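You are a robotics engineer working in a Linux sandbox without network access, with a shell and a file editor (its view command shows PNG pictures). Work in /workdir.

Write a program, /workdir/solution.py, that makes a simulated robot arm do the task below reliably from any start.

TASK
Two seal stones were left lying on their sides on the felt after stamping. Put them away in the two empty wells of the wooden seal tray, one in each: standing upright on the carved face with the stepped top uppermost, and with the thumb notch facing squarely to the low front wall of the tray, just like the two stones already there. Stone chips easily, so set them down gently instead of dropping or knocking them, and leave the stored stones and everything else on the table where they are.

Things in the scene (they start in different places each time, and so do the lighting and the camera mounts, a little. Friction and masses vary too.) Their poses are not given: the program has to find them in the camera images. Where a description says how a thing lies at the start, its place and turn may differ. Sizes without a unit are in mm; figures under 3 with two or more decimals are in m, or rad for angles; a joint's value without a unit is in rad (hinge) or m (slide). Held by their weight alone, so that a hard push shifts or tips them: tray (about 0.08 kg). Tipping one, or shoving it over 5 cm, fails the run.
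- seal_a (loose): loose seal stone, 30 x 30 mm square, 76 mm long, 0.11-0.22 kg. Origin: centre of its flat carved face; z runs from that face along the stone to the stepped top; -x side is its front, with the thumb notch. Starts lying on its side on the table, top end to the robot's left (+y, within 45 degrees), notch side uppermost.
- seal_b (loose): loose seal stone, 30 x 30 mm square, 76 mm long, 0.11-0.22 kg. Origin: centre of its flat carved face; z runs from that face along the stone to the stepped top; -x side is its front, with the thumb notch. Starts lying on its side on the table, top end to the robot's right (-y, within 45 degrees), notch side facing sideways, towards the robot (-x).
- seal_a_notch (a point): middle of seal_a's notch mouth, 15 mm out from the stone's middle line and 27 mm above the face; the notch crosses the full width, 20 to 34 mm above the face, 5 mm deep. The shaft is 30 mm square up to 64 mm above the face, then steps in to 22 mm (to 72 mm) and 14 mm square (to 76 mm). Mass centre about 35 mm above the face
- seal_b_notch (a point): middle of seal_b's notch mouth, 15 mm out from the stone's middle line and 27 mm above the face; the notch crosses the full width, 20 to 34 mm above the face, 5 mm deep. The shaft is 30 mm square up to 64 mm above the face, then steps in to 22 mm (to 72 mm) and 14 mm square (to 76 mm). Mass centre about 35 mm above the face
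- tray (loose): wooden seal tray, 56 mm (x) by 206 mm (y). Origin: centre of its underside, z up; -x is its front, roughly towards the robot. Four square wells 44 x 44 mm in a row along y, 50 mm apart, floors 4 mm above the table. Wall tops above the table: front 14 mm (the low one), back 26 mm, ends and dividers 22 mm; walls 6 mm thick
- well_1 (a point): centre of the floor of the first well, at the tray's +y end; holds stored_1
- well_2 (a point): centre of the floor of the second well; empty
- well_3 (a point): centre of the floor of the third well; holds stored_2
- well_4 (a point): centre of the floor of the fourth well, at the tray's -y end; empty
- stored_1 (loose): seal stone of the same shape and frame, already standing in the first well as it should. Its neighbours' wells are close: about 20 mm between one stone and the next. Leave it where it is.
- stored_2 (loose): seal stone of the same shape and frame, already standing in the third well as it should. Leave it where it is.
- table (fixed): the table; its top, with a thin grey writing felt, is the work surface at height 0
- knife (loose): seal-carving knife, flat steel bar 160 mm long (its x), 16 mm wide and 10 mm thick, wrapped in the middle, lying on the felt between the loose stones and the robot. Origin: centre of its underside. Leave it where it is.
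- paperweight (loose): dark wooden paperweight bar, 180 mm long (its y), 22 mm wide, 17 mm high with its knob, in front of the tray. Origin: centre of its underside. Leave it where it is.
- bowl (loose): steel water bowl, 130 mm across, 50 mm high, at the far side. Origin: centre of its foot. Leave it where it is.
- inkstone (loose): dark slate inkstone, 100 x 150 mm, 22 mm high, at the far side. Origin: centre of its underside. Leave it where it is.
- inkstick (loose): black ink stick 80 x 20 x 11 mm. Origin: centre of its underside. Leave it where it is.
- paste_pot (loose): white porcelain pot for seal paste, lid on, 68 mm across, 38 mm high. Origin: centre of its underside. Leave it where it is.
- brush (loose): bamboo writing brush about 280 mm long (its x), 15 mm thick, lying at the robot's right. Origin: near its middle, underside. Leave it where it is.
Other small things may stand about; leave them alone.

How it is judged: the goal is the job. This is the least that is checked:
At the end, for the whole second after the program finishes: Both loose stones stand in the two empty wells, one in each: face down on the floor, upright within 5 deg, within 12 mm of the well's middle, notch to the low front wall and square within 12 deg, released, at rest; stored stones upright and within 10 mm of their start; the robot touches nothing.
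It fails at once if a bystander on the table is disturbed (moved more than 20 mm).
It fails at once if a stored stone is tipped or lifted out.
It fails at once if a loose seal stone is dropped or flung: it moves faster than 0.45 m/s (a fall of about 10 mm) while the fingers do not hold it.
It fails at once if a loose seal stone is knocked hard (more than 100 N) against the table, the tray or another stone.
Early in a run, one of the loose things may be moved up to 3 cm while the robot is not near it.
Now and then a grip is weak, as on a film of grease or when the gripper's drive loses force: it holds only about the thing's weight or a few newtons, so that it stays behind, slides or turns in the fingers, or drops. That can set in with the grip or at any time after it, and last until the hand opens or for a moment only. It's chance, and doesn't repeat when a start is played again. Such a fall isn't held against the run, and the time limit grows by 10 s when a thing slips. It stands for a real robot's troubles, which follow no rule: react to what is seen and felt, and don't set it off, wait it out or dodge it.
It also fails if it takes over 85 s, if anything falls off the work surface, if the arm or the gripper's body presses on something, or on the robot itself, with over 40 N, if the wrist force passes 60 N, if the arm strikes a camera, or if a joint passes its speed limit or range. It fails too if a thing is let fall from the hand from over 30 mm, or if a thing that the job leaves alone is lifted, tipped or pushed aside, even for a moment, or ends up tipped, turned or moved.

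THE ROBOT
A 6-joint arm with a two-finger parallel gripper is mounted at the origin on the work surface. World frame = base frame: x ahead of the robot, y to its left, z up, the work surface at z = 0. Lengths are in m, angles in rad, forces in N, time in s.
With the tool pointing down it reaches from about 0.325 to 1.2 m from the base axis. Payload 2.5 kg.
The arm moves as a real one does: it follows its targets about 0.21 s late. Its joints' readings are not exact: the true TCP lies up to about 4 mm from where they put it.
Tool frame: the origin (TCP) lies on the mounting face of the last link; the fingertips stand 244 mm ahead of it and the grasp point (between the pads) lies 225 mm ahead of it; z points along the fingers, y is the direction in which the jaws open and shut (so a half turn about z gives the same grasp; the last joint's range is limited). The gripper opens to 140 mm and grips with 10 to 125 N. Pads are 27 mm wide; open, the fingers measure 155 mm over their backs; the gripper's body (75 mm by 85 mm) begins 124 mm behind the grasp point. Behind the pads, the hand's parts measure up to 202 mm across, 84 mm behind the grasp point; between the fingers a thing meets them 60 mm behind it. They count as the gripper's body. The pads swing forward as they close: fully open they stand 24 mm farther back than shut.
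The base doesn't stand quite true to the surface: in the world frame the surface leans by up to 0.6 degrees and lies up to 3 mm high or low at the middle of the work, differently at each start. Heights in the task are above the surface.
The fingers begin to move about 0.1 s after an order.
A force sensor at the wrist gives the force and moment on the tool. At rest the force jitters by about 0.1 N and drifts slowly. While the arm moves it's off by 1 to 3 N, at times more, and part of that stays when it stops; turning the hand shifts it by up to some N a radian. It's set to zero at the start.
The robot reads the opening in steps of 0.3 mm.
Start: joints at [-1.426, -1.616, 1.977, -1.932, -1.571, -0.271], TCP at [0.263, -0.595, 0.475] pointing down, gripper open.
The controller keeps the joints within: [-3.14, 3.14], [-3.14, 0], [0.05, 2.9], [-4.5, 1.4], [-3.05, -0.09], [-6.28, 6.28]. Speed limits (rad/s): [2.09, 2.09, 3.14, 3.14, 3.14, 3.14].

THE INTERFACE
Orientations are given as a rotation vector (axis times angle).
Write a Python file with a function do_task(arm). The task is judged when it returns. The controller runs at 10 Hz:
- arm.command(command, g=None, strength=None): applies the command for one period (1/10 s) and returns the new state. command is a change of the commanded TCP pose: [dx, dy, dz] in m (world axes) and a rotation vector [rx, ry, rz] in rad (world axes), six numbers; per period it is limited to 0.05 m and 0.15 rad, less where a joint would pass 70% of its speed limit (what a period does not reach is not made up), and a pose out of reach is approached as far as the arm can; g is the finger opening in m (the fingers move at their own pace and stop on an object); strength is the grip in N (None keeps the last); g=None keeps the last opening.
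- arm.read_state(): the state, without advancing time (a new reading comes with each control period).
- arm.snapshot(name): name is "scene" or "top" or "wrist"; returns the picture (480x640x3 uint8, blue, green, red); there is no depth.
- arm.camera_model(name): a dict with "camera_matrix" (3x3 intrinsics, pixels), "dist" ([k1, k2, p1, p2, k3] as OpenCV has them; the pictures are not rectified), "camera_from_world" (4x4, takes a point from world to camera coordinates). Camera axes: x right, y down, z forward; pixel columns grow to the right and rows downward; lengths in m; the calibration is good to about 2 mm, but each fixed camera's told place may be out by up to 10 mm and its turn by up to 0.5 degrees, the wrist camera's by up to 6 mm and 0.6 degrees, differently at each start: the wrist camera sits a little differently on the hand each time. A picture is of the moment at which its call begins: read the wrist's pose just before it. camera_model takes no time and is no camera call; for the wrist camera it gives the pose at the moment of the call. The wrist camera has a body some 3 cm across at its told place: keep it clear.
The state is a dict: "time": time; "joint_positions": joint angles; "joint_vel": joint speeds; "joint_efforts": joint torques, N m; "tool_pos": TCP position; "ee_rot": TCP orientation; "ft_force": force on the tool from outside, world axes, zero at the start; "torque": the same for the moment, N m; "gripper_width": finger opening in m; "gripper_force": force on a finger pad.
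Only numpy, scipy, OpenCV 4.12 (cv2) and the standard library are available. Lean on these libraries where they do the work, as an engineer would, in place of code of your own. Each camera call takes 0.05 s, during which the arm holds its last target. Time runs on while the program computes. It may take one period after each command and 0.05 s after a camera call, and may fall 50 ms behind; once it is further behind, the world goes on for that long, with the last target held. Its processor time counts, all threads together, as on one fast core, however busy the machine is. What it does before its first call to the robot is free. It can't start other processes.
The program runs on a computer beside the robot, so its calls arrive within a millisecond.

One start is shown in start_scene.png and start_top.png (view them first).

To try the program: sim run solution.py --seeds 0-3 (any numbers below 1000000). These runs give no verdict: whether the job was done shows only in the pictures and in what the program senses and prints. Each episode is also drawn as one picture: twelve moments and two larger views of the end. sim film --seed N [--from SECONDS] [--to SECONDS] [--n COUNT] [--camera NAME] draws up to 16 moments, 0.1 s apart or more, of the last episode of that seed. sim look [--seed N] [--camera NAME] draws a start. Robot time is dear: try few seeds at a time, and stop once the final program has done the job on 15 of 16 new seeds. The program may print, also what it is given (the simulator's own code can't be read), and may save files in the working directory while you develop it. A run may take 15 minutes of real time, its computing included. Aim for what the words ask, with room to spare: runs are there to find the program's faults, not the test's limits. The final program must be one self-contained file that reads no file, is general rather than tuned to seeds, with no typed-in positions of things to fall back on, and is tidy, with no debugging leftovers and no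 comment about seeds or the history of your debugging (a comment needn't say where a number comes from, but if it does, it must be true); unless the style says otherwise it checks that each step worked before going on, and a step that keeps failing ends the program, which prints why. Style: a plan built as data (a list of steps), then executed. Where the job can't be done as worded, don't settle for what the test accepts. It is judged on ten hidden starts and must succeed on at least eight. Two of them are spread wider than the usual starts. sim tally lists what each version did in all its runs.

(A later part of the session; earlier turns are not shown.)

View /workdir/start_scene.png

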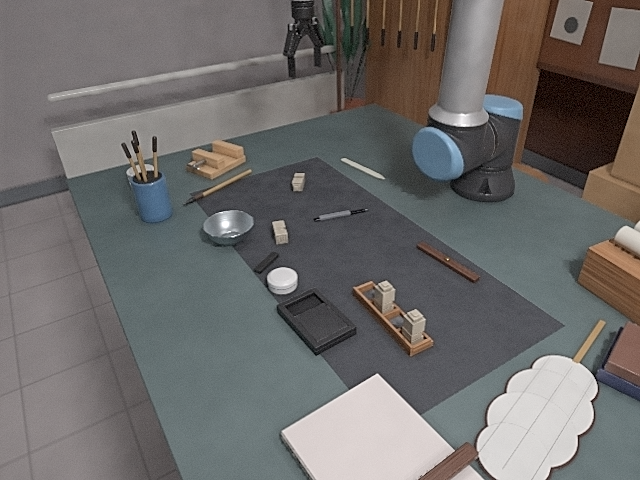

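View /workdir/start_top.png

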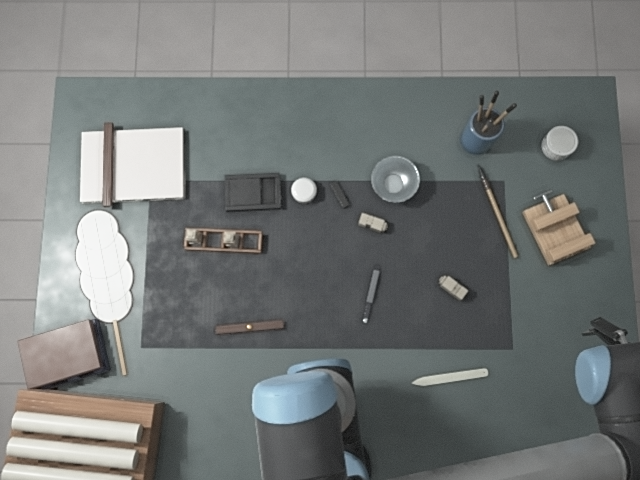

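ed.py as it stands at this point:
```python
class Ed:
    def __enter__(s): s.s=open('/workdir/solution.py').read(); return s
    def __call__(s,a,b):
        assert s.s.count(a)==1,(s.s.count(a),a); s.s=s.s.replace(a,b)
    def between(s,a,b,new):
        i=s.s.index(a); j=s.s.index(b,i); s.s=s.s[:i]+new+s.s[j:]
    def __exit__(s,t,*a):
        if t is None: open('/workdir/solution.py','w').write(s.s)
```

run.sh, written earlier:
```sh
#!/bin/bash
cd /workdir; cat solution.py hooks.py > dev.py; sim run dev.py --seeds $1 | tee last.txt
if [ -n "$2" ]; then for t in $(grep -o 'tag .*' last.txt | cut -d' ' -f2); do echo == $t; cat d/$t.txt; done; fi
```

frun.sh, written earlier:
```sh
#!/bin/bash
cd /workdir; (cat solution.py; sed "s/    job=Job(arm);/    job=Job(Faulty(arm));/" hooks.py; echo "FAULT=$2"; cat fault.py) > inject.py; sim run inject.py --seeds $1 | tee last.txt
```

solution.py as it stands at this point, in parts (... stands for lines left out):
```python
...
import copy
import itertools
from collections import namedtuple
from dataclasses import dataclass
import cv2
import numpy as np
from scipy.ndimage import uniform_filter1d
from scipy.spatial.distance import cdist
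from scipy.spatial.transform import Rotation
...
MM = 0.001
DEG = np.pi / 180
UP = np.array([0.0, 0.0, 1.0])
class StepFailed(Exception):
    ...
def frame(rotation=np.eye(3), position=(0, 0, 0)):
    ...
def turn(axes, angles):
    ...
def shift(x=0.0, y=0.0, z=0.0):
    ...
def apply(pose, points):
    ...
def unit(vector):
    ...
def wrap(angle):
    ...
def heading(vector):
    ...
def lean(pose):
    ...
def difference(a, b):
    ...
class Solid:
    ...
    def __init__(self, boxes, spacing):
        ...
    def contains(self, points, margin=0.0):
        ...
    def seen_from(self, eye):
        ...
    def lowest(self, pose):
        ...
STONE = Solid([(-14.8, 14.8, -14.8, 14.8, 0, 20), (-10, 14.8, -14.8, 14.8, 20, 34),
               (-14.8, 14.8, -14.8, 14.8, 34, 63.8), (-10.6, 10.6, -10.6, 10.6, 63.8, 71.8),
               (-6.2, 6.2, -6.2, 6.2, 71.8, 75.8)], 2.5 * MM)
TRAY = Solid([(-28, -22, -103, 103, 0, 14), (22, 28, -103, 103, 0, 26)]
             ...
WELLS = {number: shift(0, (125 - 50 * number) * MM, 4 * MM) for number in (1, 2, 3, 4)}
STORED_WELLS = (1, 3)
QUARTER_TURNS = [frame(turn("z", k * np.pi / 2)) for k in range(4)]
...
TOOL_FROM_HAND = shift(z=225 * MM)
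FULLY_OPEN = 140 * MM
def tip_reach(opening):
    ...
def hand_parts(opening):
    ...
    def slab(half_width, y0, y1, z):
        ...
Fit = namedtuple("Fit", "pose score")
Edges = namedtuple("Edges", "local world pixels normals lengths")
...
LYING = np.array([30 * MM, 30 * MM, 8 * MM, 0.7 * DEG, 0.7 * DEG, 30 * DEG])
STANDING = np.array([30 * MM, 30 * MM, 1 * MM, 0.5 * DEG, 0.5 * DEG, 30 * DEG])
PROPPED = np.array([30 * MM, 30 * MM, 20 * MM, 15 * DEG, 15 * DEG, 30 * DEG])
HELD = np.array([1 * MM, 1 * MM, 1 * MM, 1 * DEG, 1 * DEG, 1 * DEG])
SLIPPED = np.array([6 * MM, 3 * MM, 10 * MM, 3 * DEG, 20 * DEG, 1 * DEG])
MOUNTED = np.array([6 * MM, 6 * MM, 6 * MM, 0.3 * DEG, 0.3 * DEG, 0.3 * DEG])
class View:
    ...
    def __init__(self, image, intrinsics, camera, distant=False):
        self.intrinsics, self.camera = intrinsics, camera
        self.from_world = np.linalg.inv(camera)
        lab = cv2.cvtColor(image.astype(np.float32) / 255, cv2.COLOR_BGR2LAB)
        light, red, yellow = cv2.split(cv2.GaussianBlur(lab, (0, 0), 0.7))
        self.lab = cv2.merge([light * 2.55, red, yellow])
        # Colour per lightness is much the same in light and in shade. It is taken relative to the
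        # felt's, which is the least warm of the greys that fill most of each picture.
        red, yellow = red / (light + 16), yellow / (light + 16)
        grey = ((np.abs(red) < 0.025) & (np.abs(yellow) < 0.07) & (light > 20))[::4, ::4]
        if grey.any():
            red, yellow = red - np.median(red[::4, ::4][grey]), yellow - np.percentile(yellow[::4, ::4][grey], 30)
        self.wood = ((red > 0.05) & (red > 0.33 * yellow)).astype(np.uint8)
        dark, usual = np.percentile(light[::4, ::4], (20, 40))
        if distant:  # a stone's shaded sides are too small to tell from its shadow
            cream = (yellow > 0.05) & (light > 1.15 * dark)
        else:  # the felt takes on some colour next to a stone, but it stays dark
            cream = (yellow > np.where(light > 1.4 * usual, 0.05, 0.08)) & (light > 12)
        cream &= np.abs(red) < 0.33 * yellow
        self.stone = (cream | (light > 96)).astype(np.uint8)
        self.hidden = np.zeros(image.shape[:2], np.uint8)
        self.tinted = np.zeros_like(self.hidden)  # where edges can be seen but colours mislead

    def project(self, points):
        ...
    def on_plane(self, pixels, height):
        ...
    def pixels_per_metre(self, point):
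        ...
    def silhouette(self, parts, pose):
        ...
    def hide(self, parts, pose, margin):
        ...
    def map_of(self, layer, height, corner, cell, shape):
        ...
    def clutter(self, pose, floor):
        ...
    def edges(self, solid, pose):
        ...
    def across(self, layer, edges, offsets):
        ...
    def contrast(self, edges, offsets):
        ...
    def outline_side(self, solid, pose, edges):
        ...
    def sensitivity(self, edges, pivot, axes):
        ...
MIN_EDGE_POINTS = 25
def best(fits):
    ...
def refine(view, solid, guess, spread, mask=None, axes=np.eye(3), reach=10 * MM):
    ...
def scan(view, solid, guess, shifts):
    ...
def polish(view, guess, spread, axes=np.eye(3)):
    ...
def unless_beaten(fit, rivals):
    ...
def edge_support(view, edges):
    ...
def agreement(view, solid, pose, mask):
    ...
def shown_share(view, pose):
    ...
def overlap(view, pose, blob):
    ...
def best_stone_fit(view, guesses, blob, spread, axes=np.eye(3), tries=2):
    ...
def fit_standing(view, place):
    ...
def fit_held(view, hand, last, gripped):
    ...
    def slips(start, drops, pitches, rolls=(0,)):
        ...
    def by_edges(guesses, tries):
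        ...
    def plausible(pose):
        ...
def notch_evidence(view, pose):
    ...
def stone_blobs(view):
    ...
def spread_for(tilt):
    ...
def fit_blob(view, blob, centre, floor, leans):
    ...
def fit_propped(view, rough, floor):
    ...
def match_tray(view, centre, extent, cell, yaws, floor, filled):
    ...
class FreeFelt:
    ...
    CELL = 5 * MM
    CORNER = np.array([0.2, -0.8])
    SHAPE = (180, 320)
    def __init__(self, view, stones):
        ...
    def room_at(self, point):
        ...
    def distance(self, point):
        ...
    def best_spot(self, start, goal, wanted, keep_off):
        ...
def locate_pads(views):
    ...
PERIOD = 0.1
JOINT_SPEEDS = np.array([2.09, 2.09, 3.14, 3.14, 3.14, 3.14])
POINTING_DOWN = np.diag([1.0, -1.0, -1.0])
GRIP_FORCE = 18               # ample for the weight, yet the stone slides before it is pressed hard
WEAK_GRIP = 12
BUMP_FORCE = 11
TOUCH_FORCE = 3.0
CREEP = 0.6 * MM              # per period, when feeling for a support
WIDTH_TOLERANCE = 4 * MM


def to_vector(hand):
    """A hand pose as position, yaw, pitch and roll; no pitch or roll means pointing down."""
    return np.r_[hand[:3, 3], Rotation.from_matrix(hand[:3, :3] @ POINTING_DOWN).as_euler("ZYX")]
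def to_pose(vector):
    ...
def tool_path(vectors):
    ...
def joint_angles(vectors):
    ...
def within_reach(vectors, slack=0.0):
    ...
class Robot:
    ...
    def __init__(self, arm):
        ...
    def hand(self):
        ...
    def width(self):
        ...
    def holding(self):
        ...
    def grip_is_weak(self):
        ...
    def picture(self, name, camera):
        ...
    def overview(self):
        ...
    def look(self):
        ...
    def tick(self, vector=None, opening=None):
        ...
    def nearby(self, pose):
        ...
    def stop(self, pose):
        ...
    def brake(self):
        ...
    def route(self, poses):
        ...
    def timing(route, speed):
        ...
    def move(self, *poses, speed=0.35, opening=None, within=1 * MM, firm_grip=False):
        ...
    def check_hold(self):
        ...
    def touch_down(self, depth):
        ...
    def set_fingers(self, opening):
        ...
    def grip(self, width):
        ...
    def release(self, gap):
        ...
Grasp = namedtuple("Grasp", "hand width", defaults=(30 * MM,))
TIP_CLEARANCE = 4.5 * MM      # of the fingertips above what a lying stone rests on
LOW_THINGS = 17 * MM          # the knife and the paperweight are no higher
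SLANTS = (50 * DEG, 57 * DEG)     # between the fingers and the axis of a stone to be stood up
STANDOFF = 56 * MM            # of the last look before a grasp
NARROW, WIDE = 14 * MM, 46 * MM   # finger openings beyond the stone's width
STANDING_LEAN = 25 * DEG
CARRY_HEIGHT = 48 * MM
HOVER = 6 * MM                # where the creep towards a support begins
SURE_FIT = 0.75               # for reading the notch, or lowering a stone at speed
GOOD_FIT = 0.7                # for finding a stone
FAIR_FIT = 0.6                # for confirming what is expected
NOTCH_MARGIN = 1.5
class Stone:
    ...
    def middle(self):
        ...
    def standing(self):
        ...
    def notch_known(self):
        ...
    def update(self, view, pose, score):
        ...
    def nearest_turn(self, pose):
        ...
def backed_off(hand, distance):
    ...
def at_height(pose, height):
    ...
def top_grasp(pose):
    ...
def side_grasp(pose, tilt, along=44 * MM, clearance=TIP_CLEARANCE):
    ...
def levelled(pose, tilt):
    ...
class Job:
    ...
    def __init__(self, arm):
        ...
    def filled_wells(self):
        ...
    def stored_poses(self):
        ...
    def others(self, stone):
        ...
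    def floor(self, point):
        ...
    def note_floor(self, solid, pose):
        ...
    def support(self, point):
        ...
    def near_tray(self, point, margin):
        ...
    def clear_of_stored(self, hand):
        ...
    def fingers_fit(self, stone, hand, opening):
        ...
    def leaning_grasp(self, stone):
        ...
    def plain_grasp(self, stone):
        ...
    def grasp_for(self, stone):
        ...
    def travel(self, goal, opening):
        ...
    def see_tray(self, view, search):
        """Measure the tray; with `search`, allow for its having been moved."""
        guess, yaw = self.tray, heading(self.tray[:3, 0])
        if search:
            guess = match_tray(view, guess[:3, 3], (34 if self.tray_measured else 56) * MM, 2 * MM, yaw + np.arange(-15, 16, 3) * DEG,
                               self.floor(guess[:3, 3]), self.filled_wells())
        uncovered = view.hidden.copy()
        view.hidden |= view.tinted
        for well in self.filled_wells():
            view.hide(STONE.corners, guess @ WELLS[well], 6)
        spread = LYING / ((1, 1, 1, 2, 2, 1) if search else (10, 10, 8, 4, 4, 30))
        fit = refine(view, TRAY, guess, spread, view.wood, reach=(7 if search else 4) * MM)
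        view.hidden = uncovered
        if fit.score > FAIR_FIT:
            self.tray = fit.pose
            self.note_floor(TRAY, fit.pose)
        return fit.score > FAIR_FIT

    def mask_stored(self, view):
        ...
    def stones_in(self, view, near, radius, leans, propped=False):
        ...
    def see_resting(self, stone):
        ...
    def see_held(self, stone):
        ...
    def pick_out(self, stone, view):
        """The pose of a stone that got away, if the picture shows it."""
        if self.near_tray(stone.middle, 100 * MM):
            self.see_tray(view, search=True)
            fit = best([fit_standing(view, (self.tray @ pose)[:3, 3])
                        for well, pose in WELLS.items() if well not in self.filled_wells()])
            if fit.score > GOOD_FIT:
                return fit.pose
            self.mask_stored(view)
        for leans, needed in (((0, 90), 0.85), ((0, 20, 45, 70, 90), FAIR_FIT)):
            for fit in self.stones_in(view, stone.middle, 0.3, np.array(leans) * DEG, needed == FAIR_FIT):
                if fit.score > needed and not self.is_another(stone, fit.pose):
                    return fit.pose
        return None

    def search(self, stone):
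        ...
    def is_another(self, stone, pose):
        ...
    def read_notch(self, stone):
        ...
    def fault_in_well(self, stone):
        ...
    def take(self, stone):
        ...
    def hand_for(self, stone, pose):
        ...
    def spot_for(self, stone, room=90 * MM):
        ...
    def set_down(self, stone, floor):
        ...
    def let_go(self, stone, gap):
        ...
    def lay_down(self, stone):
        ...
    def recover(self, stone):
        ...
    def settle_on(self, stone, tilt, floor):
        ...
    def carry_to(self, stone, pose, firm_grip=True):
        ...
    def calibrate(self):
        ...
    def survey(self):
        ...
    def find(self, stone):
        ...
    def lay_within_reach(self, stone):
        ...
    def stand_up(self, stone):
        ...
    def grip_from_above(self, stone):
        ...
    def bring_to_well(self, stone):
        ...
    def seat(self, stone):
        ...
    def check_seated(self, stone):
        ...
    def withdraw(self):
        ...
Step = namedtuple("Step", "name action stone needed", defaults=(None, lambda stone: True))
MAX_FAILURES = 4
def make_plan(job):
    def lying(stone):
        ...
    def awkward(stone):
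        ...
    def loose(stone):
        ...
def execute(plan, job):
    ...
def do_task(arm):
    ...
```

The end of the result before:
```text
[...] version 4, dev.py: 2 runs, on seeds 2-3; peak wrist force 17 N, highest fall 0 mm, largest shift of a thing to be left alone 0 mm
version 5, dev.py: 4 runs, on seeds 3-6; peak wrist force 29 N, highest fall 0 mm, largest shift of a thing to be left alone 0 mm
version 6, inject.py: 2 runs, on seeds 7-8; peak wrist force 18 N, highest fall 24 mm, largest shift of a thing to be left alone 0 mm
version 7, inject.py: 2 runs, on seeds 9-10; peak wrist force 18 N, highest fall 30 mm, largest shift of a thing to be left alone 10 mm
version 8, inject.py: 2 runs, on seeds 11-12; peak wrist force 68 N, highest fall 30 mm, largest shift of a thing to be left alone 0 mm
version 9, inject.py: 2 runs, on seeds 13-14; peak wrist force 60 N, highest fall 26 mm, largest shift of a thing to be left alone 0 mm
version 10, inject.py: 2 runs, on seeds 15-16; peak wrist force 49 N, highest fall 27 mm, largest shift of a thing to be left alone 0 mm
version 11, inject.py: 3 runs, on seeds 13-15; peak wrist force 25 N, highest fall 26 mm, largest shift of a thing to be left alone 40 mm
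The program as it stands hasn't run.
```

```bash
cd /workdir && export OPENBLAS_NUM_THREADS=1 && tail -14 solution.py && python3 - <<'E'
from ed import Ed
with Ed() as rep:
    rep("""        if self.near_tray(stone.middle, 100 * MM):
            self.see_tray(view, search=True)
""","""        by_tray = self.near_tray(stone.middle, 100 * MM)
        if by_tray:
            self.see_tray(view, search=True)
""")
    rep("""        for leans, needed in (((0, 90), 0.85), ((0, 20, 45, 70, 90), FAIR_FIT)):
            for fit in self.stones_in(view, stone.middle, 0.3, np.array(leans) * DEG, needed == FAIR_FIT):
""","""        for leans, propped, needed in (((0, 90), by_tray, 0.85), ((0, 20, 45, 70, 90), True, FAIR_FIT)):
            for fit in self.stones_in(view, stone.middle, 0.3, np.array(leans) * DEG, propped):
""")
    rep("""            guess = match_tray(view, guess[:3, 3], (34 if self.tray_measured else 56) * MM, 2 * MM, yaw + np.arange(-15, 16, 3) * DEG,
""","""            extent = (34 if self.tray_measured else 56) * MM
            guess = match_tray(view, guess[:3, 3], extent, 2 * MM, yaw + np.arange(-15, 16, 3) * DEG,
""")
E
python3 - <<'E'
import ast,re,collections
s=open('/workdir/solution.py').read()
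t=ast.parse(s)
names=set()
for n in ast.walk(t):
    if isinstance(n,(ast.FunctionDef,ast.ClassDef)): names.add(n.name)
    if isinstance(n,ast.Name) and isinstance(n.ctx,ast.Store): names.add(n.id)
    if isinstance(n,ast.Attribute) and isinstance(n.ctx,ast.Store): names.add(n.attr)
    if isinstance(n,ast.arg): names.add(n.arg)
    if isinstance(n,ast.alias): names.add(n.asname or n.name)
print([n for n in names if len(re.findall(r'\b'+re.escape(n)+r'\b',s))<2])
print([(i+1,len(l)) for i,l in enumerate(s.split('\n')) if len(l)>112])
E
./run.sh 100-103
```

```text
                try:
                    job.recover(step.stone)
                except StepFailed as trouble:
                    print(f"while freeing the hand: {trouble}")
                index = next(i for i, first in enumerate(plan) if first.stone is step.stone)
            if hopeless:
                print(f"Stopped: '{label}' keeps failing: {failure}")
                return
    print(f"Both stones stand in their wells ({job.robot.state['time']:.1f} s).")


def do_task(arm):
    job = Job(arm)
    execute(make_plan(job), job)
['do_task']
[(172, 114)]
seed 100: ran (59.73 s, 1.27 s of it while the program computed)
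  peaks (forces smoothed over 0.04 s; joint_speed as a share of its limit): {'wrist_N': 25.8, 'joint_speed': 0.57}
  printed:
    tag 9486_24573
    14.3 s, well 2: grip it from above: the grip has gone weak
    Both stones stand in their wells (58.4 s).
seed 101: ran (50.75 s, 0.95 s of it while the program computed)
  peaks (forces smoothed over 0.04 s; joint_speed as a share of its limit): {'wrist_N': 14.99, 'joint_speed': 0.55}
  printed:
    tag 4117_24572
    Both stones stand in their wells (49.5 s).
seed 102: ran (50.98 s, 1.08 s of it while the program computed)
  peaks (forces smoothed over 0.04 s; joint_speed as a share of its limit): {'wrist_N': 17.49, 'joint_speed': 0.5}
  printed:
    tag 6616_24573
    Both stones stand in their wells (49.7 s).
seed 103: ran (60.04 s, 1.99 s of it while the program computed)
  peaks (forces smoothed over 0.04 s; joint_speed as a share of its limit): {'wrist_N': 25.62, 'joint_speed': 0.5}
  printed:
    tag 5766_24572
    41.3 s, well 4: grip it from above: the grip has gone weak
    Both stones stand in their wells (58.7 s).
seed 100 drawn, picture: /workdir/pics/film_27_100.png
seed 101 drawn, picture: /workdir/pics/film_27_101.png
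seed 102 drawn, picture: /workdir/pics/film_27_102.png
seed 103 drawn, picture: /workdir/pics/film_27_103.png
4 run
```

View /workdir/pics/film_27_100.png

```bash
cd /workdir && cat d/9486_24573.txt; grep -h SEATED d/*_2457[23].txt; sim tally | tail -2; python3 -c "
import cv2;print(cv2.imread('pics/film_27_100.png').shape)"
```

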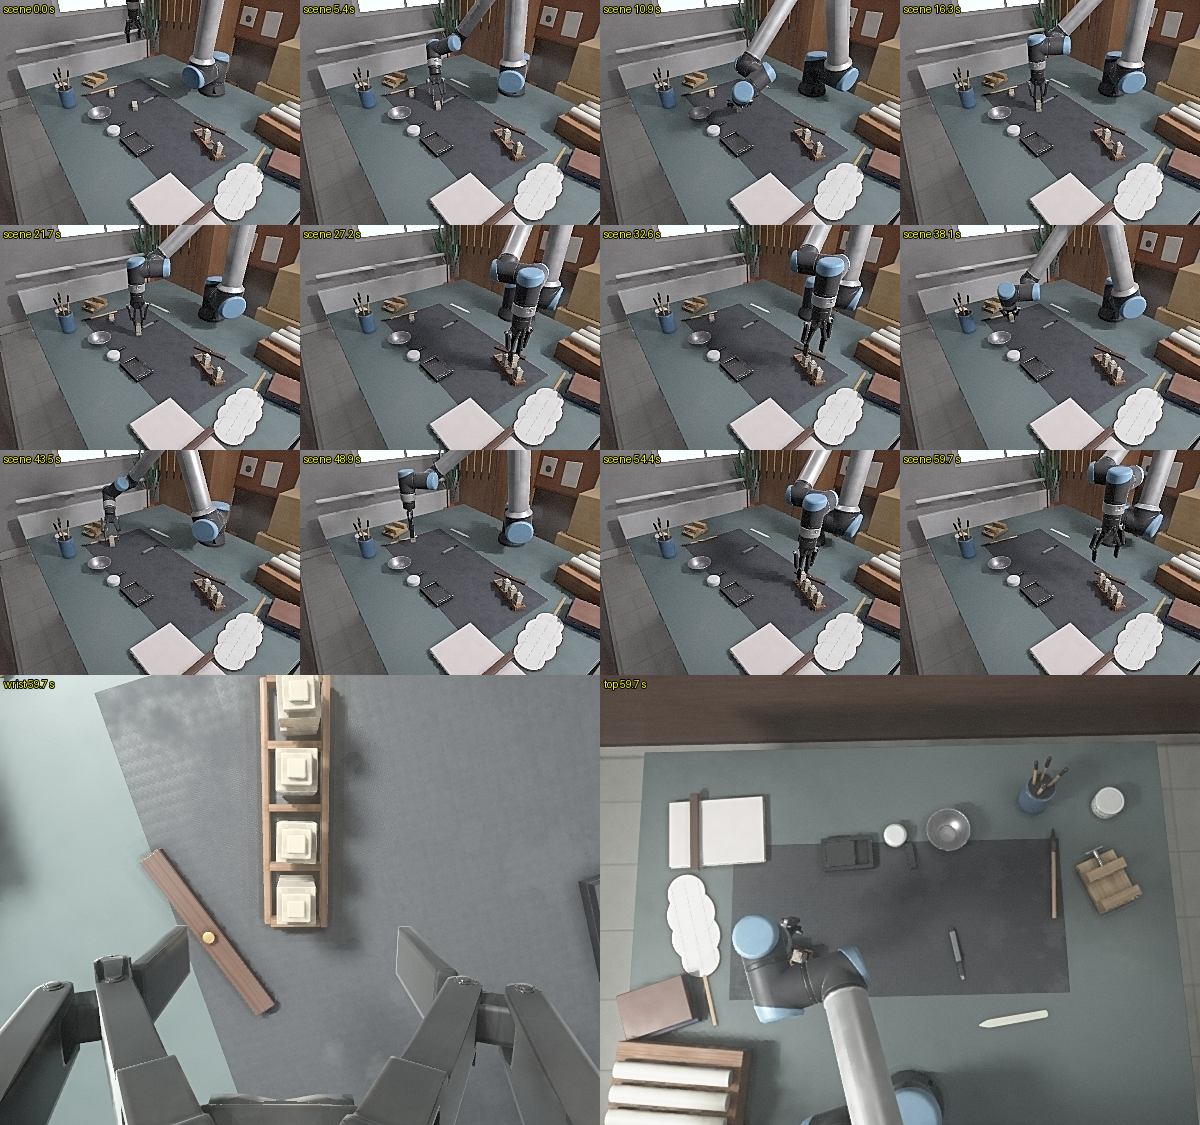

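```text
  0.0 calibrate
  0.0   mount [  68.     3.7 -203. ] sc 0.66
  0.0 survey
  0.0   survey [434. 358.] -15 [(array([ 547.2, -144.7]), -118), (array([ 597. , -363.1]), 63)]
  0.0 find
  3.0   rest [ 531.9 -120.5    8.5] lean 90.0 low -6.4 sc 0.81 d 30.3 a 1.7 [ 2.   0.  -1.  -1.8]
  3.0 take
  4.0   rest [ 532.1 -120.1   10.3] lean 89.9 low -4.7 sc 0.88 d 1.8 a 0.6 [ 4.   0.  -1.8 -3.6]
  6.4   held [-3.5  0.2 14. ] pitch -49.8 lean 89.6 low 15.4 sc 0.77  [ 6.   0.  -3.8 -6.7]
  6.4 stand_up
  8.6   held [-3.9 -0.1 14.2] pitch -49.5 lean 0.2 low 25.1 sc 0.88  [ 6.5  0.  -5.6 -7.3]
 10.6   touch True z 41.8 F [-2.  -2.3 -2.4 -2.1  5.1 10.6] low [-2.4]
 11.0 grip_from_above
 11.0 take
 12.3   rest [550.7 -83.4  35.4] lean 0.2 low -2.6 sc 0.91 d 2.1 a 0.6 [ 6.5  0.  -5.6 -7.3]
 14.3   FAILED the grip has gone weak
 14.3   FAILED the grip has gone weak
 14.3 recover
 14.3   held [ 0.1  0.1 18.9] pitch 0.3 lean 0.5 low -3.1 sc 0.89  [ 6.5  0.  -5.6 -7.3]
 15.8   touch False z 48.9 F [0.3 0.3 0.1 0.6 0.8 0.7] low [-8.1]
 15.8   held [-0.3 -0.1 16.2] pitch 0.4 lean 0.6 low -5.4 sc 0.92  [ 6.5  0.  -5.6 -7.3]
 17.1   touch False z 42.8 F [0.8 0.6 0.5 0.8 0.9 0.9] low [-11.4]
 17.1   held [-0.4 -0.  10.9] pitch 0.4 lean 0.6 low -6.1 sc 0.92  [ 6.5  0.  -5.6 -7.3]
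 18.1 find
 18.7   rest [550.7 -84.1  32. ] lean 0.6 low -6.1 sc 0.92 d 0.4 a 0.2 [ 6.5  0.  -5.6 -7.3]
 18.7 grip_from_above
 18.7 take
 19.5   rest [550.9 -83.9  32.2] lean 0.6 low -5.9 sc 0.92 d 0.5 a 0.3 [ 6.5  0.  -5.6 -7.3]
 22.0   held [-0.  -0.1 13.7] pitch 0.1 lean 0.7 low 14.5 sc 0.89  [ 6.5  0.  -5.6 -7.3]
 22.0 bring_to_well
 24.2   held [ 0.1 -0.  13.2] pitch -0.0 lean 0.1 low 46.1 sc 0.90  [ 6.5  0.  -5.6 -7.3]
 24.2   tray [435.8 370.7  -3.5] [-16.5  -0.   -0. ] sc 0.86 True
 26.7 seat
 26.7   held [-0.  -0.1 13.1] pitch -0.0 lean 0.2 low 44.3 sc 0.79  [ 6.5  0.  -5.6 -7.3]
 26.7   tray [434.9 370.5  -3.5] [-16.2  -0.   -0. ] sc 0.92 True
 30.9   touch True z 49.3 F [-1.3 -1.8 -1.8 -1.6 17.2 26.5] low [-1.8]
 31.1 check_seated
 32.2   tray [434.7 370.5  -3.9] [-16.2  -0.   -0. ] sc 0.91 True
 32.2   SEATED [1.9 1.  0.3] [ 1.5 -0.  -0.3] sc 0.86
 32.2 find
 35.4   rest [ 601.  -346.7   10.2] lean 90.1 low -4.7 sc 0.89 d 17.7 a 0.4 [8. 2. 0. 2.]
 35.4 take
 36.5   rest [ 601.3 -346.8    9.7] lean 90.1 low -5.1 sc 0.90 d 0.6 a 0.1 [16.  4.  0.  4.]
 38.9   held [-3.6  0.3 14.3] pitch -50.2 lean 90.3 low 14.8 sc 0.90  [16.4  2.   0.   2.3]
 38.9 stand_up
 41.0   held [-3.1  0.2 14.3] pitch -50.5 lean 0.5 low 24.2 sc 0.88  [24.4  4.   0.   4.3]
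 43.1   touch True z 41.4 F [-1.8 -2.5 -2.2 -1.9  8.1 14.4] low [-3.3]
 44.0 grip_from_above
 44.0 take
 46.0   rest [ 600.6 -343.5   34.5] lean 0.1 low -3.4 sc 0.92 d 3.0 a 0.4 [24.4  4.   0.   4.3]
 48.4   held [-1.4  0.2 17.8] pitch -1.1 lean 1.2 low 12.6 sc 0.95  [24.4  4.   0.   4.3]
 48.4 bring_to_well
 51.8   held [-1.4 -0.  17.7] pitch -1.0 lean 0.1 low 44.7 sc 0.91  [24.4  4.   0.   4.3]
 51.8   tray [435.9 370.4  -3.3] [-16.5  -0.    0. ] sc 0.85 True
 52.9 seat
 52.9   held [-1.4 -0.1 17.6] pitch -0.8 lean 0.2 low 44.7 sc 0.89  [24.4  4.   0.   4.3]
 52.9   tray [435.4 370.5  -3.4] [-16.3   0.   -0. ] sc 0.89 True
 56.3   touch True z 53.2 F [-1.8 -1.6 -1.4 -1.4 11.2 16.5] low [-2.3]
 56.5 check_seated
 57.6   tray [435.3 370.2  -3.6] [-16.3   0.   -0. ] sc 0.90 True
 57.6   SEATED [1.3 1.1 0.1] [ 1.1  0.  -0.4] sc 0.87
 57.6 withdraw
 58.4 end
 23.7   SEATED [ 0.9  0.4 -0. ] [ 0.2 -0.2 -0.2] sc 0.82
 48.6   SEATED [-0.   0.3  0.3] [-0.7 -0.1 -0.3] sc 0.78
 26.8   SEATED [ 1.3  0.4 -0.2] [ 1.  -0.1 -0. ] sc 0.87
 57.9   SEATED [ 0.3 -0.2  0.2] [-0.4 -0.1 -0. ] sc 0.86
 24.1   SEATED [0.4 0.2 0.2] [-1.8  0.1 -0. ] sc 0.93
 48.8   SEATED [1.  0.5 0.3] [ 1.1 -0.1  0.1] sc 0.90
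 32.2   SEATED [1.9 1.  0.3] [ 1.5 -0.  -0.3] sc 0.86
 57.6   SEATED [1.3 1.1 0.1] [ 1.1  0.  -0.4] sc 0.87
version 12, dev.py: 4 runs, on seeds 100-103; peak wrist force 26 N, highest fall 0 mm, largest shift of a thing to be left alone 0 mm
The program as it stands hasn't run.
(1125, 1200, 3)
```

```bash
cd /workdir && export OPENBLAS_NUM_THREADS=1 && python3 - <<'E'
from ed import Ed
with Ed() as rep:
    rep("""            red, yellow = red - np.median(red[::4, ::4][grey]), yellow - np.percentile(yellow[::4, ::4][grey], 30)
""","""            red = red - np.median(red[::4, ::4][grey])
            yellow = yellow - np.percentile(yellow[::4, ::4][grey], 30)
""")
s=open('hooks.py').read()
s=s.replace("    L('end')\n","""    L('end')
    if job.robot.state['time']<80:
        c=apply(job.tray,(0,0,0.03))
        for pitch,dyaw in ((-35,180),(25,0)):
            h=backed_off(to_pose([*c,heading(job.tray[:3,0])+dyaw*DEG,pitch*DEG,0]),0.13)
            if within_reach(to_vector(h)):
                job.robot.move(at_height(job.robot.hand,0.2),h,opening=0.14); cv2.imwrite(f'd/{tag}_front.png',arm.snapshot('wrist')); break
""")
open('hooks.py','w').write(s)
E
cat fault.py; python3 - <<'E'
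import sys; sys.path.insert(0,'/workdir')
from solution import *
tray=frame(turn('z',-16*DEG),(0.435,0.37,0))
c=apply(tray,(0,0,0.03))
for dyaw in (0,180):
  for pitch in (-35,-25,25,35):
    h=backed_off(to_pose([*c,heading(tray[:3,0])+dyaw*DEG,pitch*DEG,0]),0.13)
    print(dyaw,pitch,within_reach(to_vector(h)),apply(np.linalg.inv(tray)@h,(0.068,0,-0.203)).round(2))
E
```

```text
# Test harness only: force the fingers open at chosen moments to exercise the drop recovery.
def _passage(s,r,v,search):
    if CUR['step']=='bring_to_well': CUR['step']='passage'
_wrap(Job,'see_tray',_passage)
class Faulty:
    def __init__(s,arm):
        s.arm=arm; s.n=0; s.left=0; r=np.random.default_rng()
        s.todo=[(w,st,int(r.integers(lo,hi+1)),int(r.choice([2,4,6]))) for w,(st,lo,hi) in enumerate(FAULT)]; print('inject',s.todo)
    def __getattr__(s,n): return getattr(s.arm,n)
    def command(s,c,g=None,strength=None):
        j=CUR['job']
        if s.todo and j.robot.holding and CUR['step']==s.todo[0][1] and sum(x.seated for x in j.stones)==s.todo[0][0]:
            s.n+=1
            if s.n==s.todo[0][2]: s.left=s.todo.pop(0)[3]; s.n=0; L('INJECT')
        if s.left:
            s.left-=1
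            if g is None or g<.034: g=0.034 if s.left else 0.0
        return s.arm.command(c,g,strength)
0 -35 True [-0.14 -0.    0.34]
0 -25 True [-0.08 -0.    0.36]
0 25 True [ 0.2 -0.   0.3]
0 35 True [ 0.25 -0.    0.26]
180 -35 True [ 0.14 -0.    0.34]
180 -25 True [ 0.08 -0.    0.36]
180 25 True [-0.2  0.   0.3]
180 35 True [-0.25 -0.    0.26]
```

```bash
cd /workdir && export OPENBLAS_NUM_THREADS=1 && sed -i 's/for pitch,dyaw in ((-35,180),(25,0)):/for pitch,dyaw in ((-35,0),(-25,0),(25,180)):/' hooks.py && ./frun.sh 14-15 "[('never',1,1)][:0]+[('stand_up',999,999)][:0]+[('passage',3,8)]" 
```

```text
seed 14: ran (62.18 s, 2.23 s of it while the program computed)
  peaks (forces smoothed over 0.04 s; joint_speed as a share of its limit): {'wrist_N': 20.8, 'joint_speed': 0.52}
  printed:
    tag 2932_24659
    inject [(0, 'passage', 3, 4)]
    17.3 s, well 2: bring it to its well: the grip has gone weak
    while putting the stone down: the stone slid out of the fingers
    Both stones stand in their wells (58.7 s).
seed 15: ran (67.46 s, 1.76 s of it while the program computed)
  peaks (forces smoothed over 0.04 s; joint_speed as a share of its limit): {'wrist_N': 28.66, 'joint_speed': 0.56}
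  printed:
    tag 8983_24659
    inject [(0, 'passage', 5, 2)]
    18.3 s, well 2: bring it to its well: the grip has gone weak
    Both stones stand in their wells (61.8 s).
seed 14 drawn, picture: /workdir/pics/film_29_14.png
seed 15 drawn, picture: /workdir/pics/film_29_15.png
2 run
```

```bash
cd /workdir && python3 -c "
import cv2,numpy as np,glob
cv2.imwrite('m.png',np.hstack([cv2.imread(f) for f in sorted(glob.glob('d/*_24659_front.png'))]))"; sed -n '/INJECT/,/SEATED/p' d/2932_24659.txt; sim tally | tail -2
```

View /workdir/m.png

```text
 17.0 INJECT
 17.3   FAILED the grip has gone weak
 17.3 recover
 17.3   held [ 1.6 -4.7 46.3] pitch 11.3 lean 11.4 low 9.5 sc 0.73 SLIP [  4.8   0.   -6.5 -16. ]
 18.5 find
 18.5 search
 19.2   tray [622.5 233.   -4.6] [ 9.9 -0.1 -0.1] sc 0.87 True
 20.0   rest [654.  115.9  33.4] lean 0.4 low -4.6 sc 0.81 d 0.2 a 0.2 [  4.8   0.   -6.5 -16. ]
 20.0 grip_from_above
 20.0 take
 20.9   rest [654.4 115.9  33.1] lean 0.4 low -4.9 sc 0.80 d 0.5 a 0.2 [  4.8   0.   -6.5 -16. ]
 24.2   held [ 0.3  0.  16.8] pitch -3.5 lean 3.1 low 11.7 sc 0.82  [  4.8   0.   -6.5 -16. ]
 24.2 bring_to_well
 25.2   held [-0.4  0.1 15.3] pitch -0.1 lean 3.3 low 43.6 sc 0.84  [  4.8   0.   -6.5 -16. ]
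 25.2   tray [623. 233.  -5.] [10.  0. -0.] sc 0.83 True
 27.7 seat
 27.7   held [-0.5  0.1 15.2] pitch -0.2 lean 0.1 low 42.9 sc 0.81  [  4.8   0.   -6.5 -16. ]
 27.7   tray [622.9 233.   -5. ] [ 9.8  0.1 -0. ] sc 0.91 True
 31.9   touch True z 49.6 F [-2.5 -1.7 -2.  -1.7  9.5 19.4] low [-3.6]
 32.0 check_seated
 33.1   tray [622.6 232.8  -5.4] [9.8 0.1 0. ] sc 0.93 True
 33.1   SEATED [0.4 0.6 0.4] [-0.3  0.3 -0.3] sc 0.83
version 13, inject.py: 2 runs, on seeds 14-15; peak wrist force 29 N, highest fall 31 mm, largest shift of a thing to be left alone 0 mm
The program as it stands hasn't run.
```

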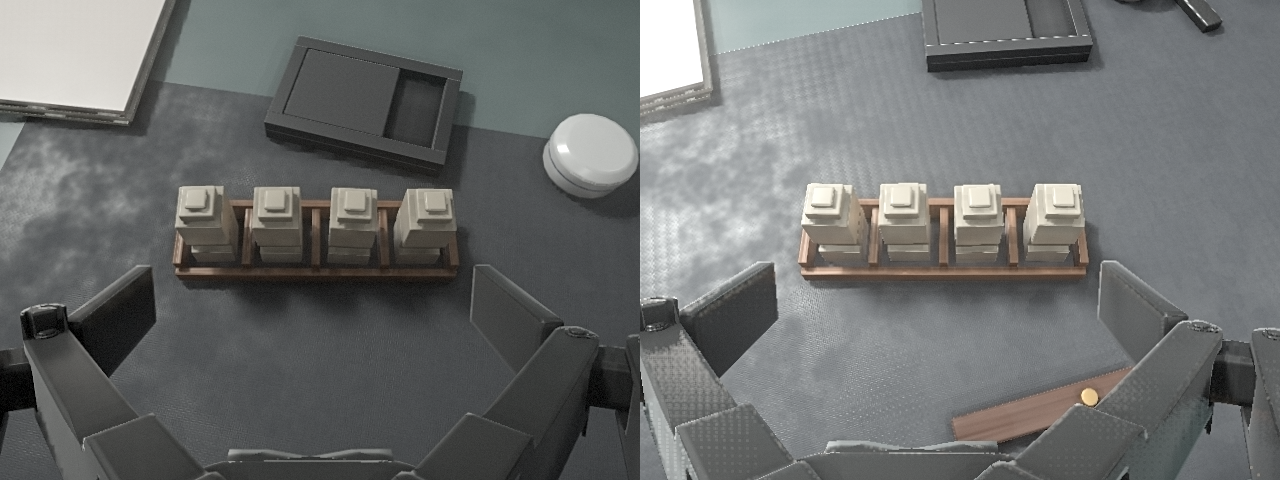

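```bash
cd /workdir && md5sum solution.py && sim run solution.py --seeds 104-109; sim tally | tail -1
```

```text
8ff5399f41e67b35d07fd64a137ea08f  solution.py
seed 104: ran (53.5 s, 1.45 s of it while the program computed)
  peaks (forces smoothed over 0.04 s; joint_speed as a share of its limit): {'wrist_N': 27.41, 'joint_speed': 0.58}
  printed:
    Both stones stand in their wells (52.2 s).
seed 105: ran (59.06 s, 1.01 s of it while the program computed)
  peaks (forces smoothed over 0.04 s; joint_speed as a share of its limit): {'wrist_N': 19.36, 'joint_speed': 0.56}
  printed:
    41.3 s, well 4: grip it from above: the grip has gone weak
    Both stones stand in their wells (57.8 s).
seed 106: ran (52.24 s, 1.44 s of it while the program computed)
  peaks (forces smoothed over 0.04 s; joint_speed as a share of its limit): {'wrist_N': 39.36, 'joint_speed': 0.51}
  printed:
    Both stones stand in their wells (50.9 s).
seed 107: ran (50.88 s, 1.38 s of it while the program computed)
  peaks (forces smoothed over 0.04 s; joint_speed as a share of its limit): {'wrist_N': 34.41, 'joint_speed': 0.52}
  printed:
    Both stones stand in their wells (49.6 s).
seed 108: ran (51.98 s, 0.98 s of it while the program computed)
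  peaks (forces smoothed over 0.04 s; joint_speed as a share of its limit): {'wrist_N': 19.04, 'joint_speed': 0.5}
  printed:
    Both stones stand in their wells (50.7 s).
seed 109: ran (51.45 s, 1.25 s of it while the program computed)
  peaks (forces smoothed over 0.04 s; joint_speed as a share of its limit): {'wrist_N': 18.41, 'joint_speed': 0.46}
  printed:
    Both stones stand in their wells (50.1 s).
seed 104 drawn, picture: /workdir/pics/film_35_104.png
seed 105 drawn, picture: /workdir/pics/film_35_105.png
seed 106 drawn, picture: /workdir/pics/film_35_106.png
seed 107 drawn, picture: /workdir/pics/film_35_107.png
seed 108 drawn, picture: /workdir/pics/film_35_108.png
seed 109 drawn, picture: /workdir/pics/film_35_109.png
6 run
version 14, solution.py as it stands: 6 runs, on seeds 104-109; peak wrist force 39 N, highest fall 0 mm, largest shift of a thing to be left alone 0 mm
```

```bash
cd /workdir && export OPENBLAS_NUM_THREADS=1 && sed -i 's/^CREEP = 0.6 \* MM /CREEP = 0.4 * MM /' solution.py && grep -n '^CREEP' solution.py && ./run.sh 106 && t=$(grep -o 'tag .*' last.txt | cut -d' ' -f2) && grep -E 'touch|SEATED|end' d/$t.txt; python3 - <<E
import re,numpy as np
r=[(np.linalg.norm([float(x) for x in re.search(r'\[(.*)\]',l).group(1).split()]),l.strip()) for l in open('d/$t.t')]
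for x in sorted(r)[-5:]: print(x)
E
```

```text
575:CREEP = 0.4 * MM              # per period, when feeling for a support
seed 106: ran (70.6 s, 2.45 s of it while the program computed)
  peaks (forces smoothed over 0.04 s; joint_speed as a share of its limit): {'wrist_N': 27.62, 'joint_speed': 0.5}
  printed:
    tag 6303_24842
    7.4 s, well 2: stand it on the felt: the stone slid out of the fingers
    30.8 s, well 2: lower it in: the stone slipped above its well
    Both stones stand in their wells (64.8 s).
seed 106 drawn, picture: /workdir/pics/film_36_106.png
1 run
 21.4   touch True z 40.6 F [-1.2 -1.1 -1.  -1.2 18.1 29.3] low [-4.1]
 36.0   touch True z 58.7 F [-0.9 -1.2 -1.  -0.7 14.3 19.6] low [-1.4]
 51.0   touch True z 38.2 F [-0.5 -0.7 -0.6 -0.6  6.7 11.3] low [-6.8]
 62.7   touch True z 52.1 F [-1.3 -1.3 -1.6 -1.3  5.6  9.3] low [-0.4]
 64.0   SEATED [-0.3  0.1  0.2] [-0.2  0.2 -0.2] sc 0.77
 64.8 end
(np.float64(14.599657530229948), '21.52 w29.2 g20.0 F[-0.1  1.7 14.5] z40.8 tz41.1')
(np.float64(14.849579118614777), '35.94 w29.2 g21.3 F[-3.9 -0.9 14.3] z58.9 tz56.9')
(np.float64(18.419011917038333), '21.32 w29.2 g20.5 F[-3.4 -0.3 18.1] z40.8 tz38.8')
(np.float64(20.242529486207992), '36.04 w29.2 g21.8 F[-4.8 -1.6 19.6] z58.7 tz59.2')
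(np.float64(29.817779930772847), '21.42 w29.2 g21.1 F[-5.5  0.6 29.3] z40.6 tz41.1')
```

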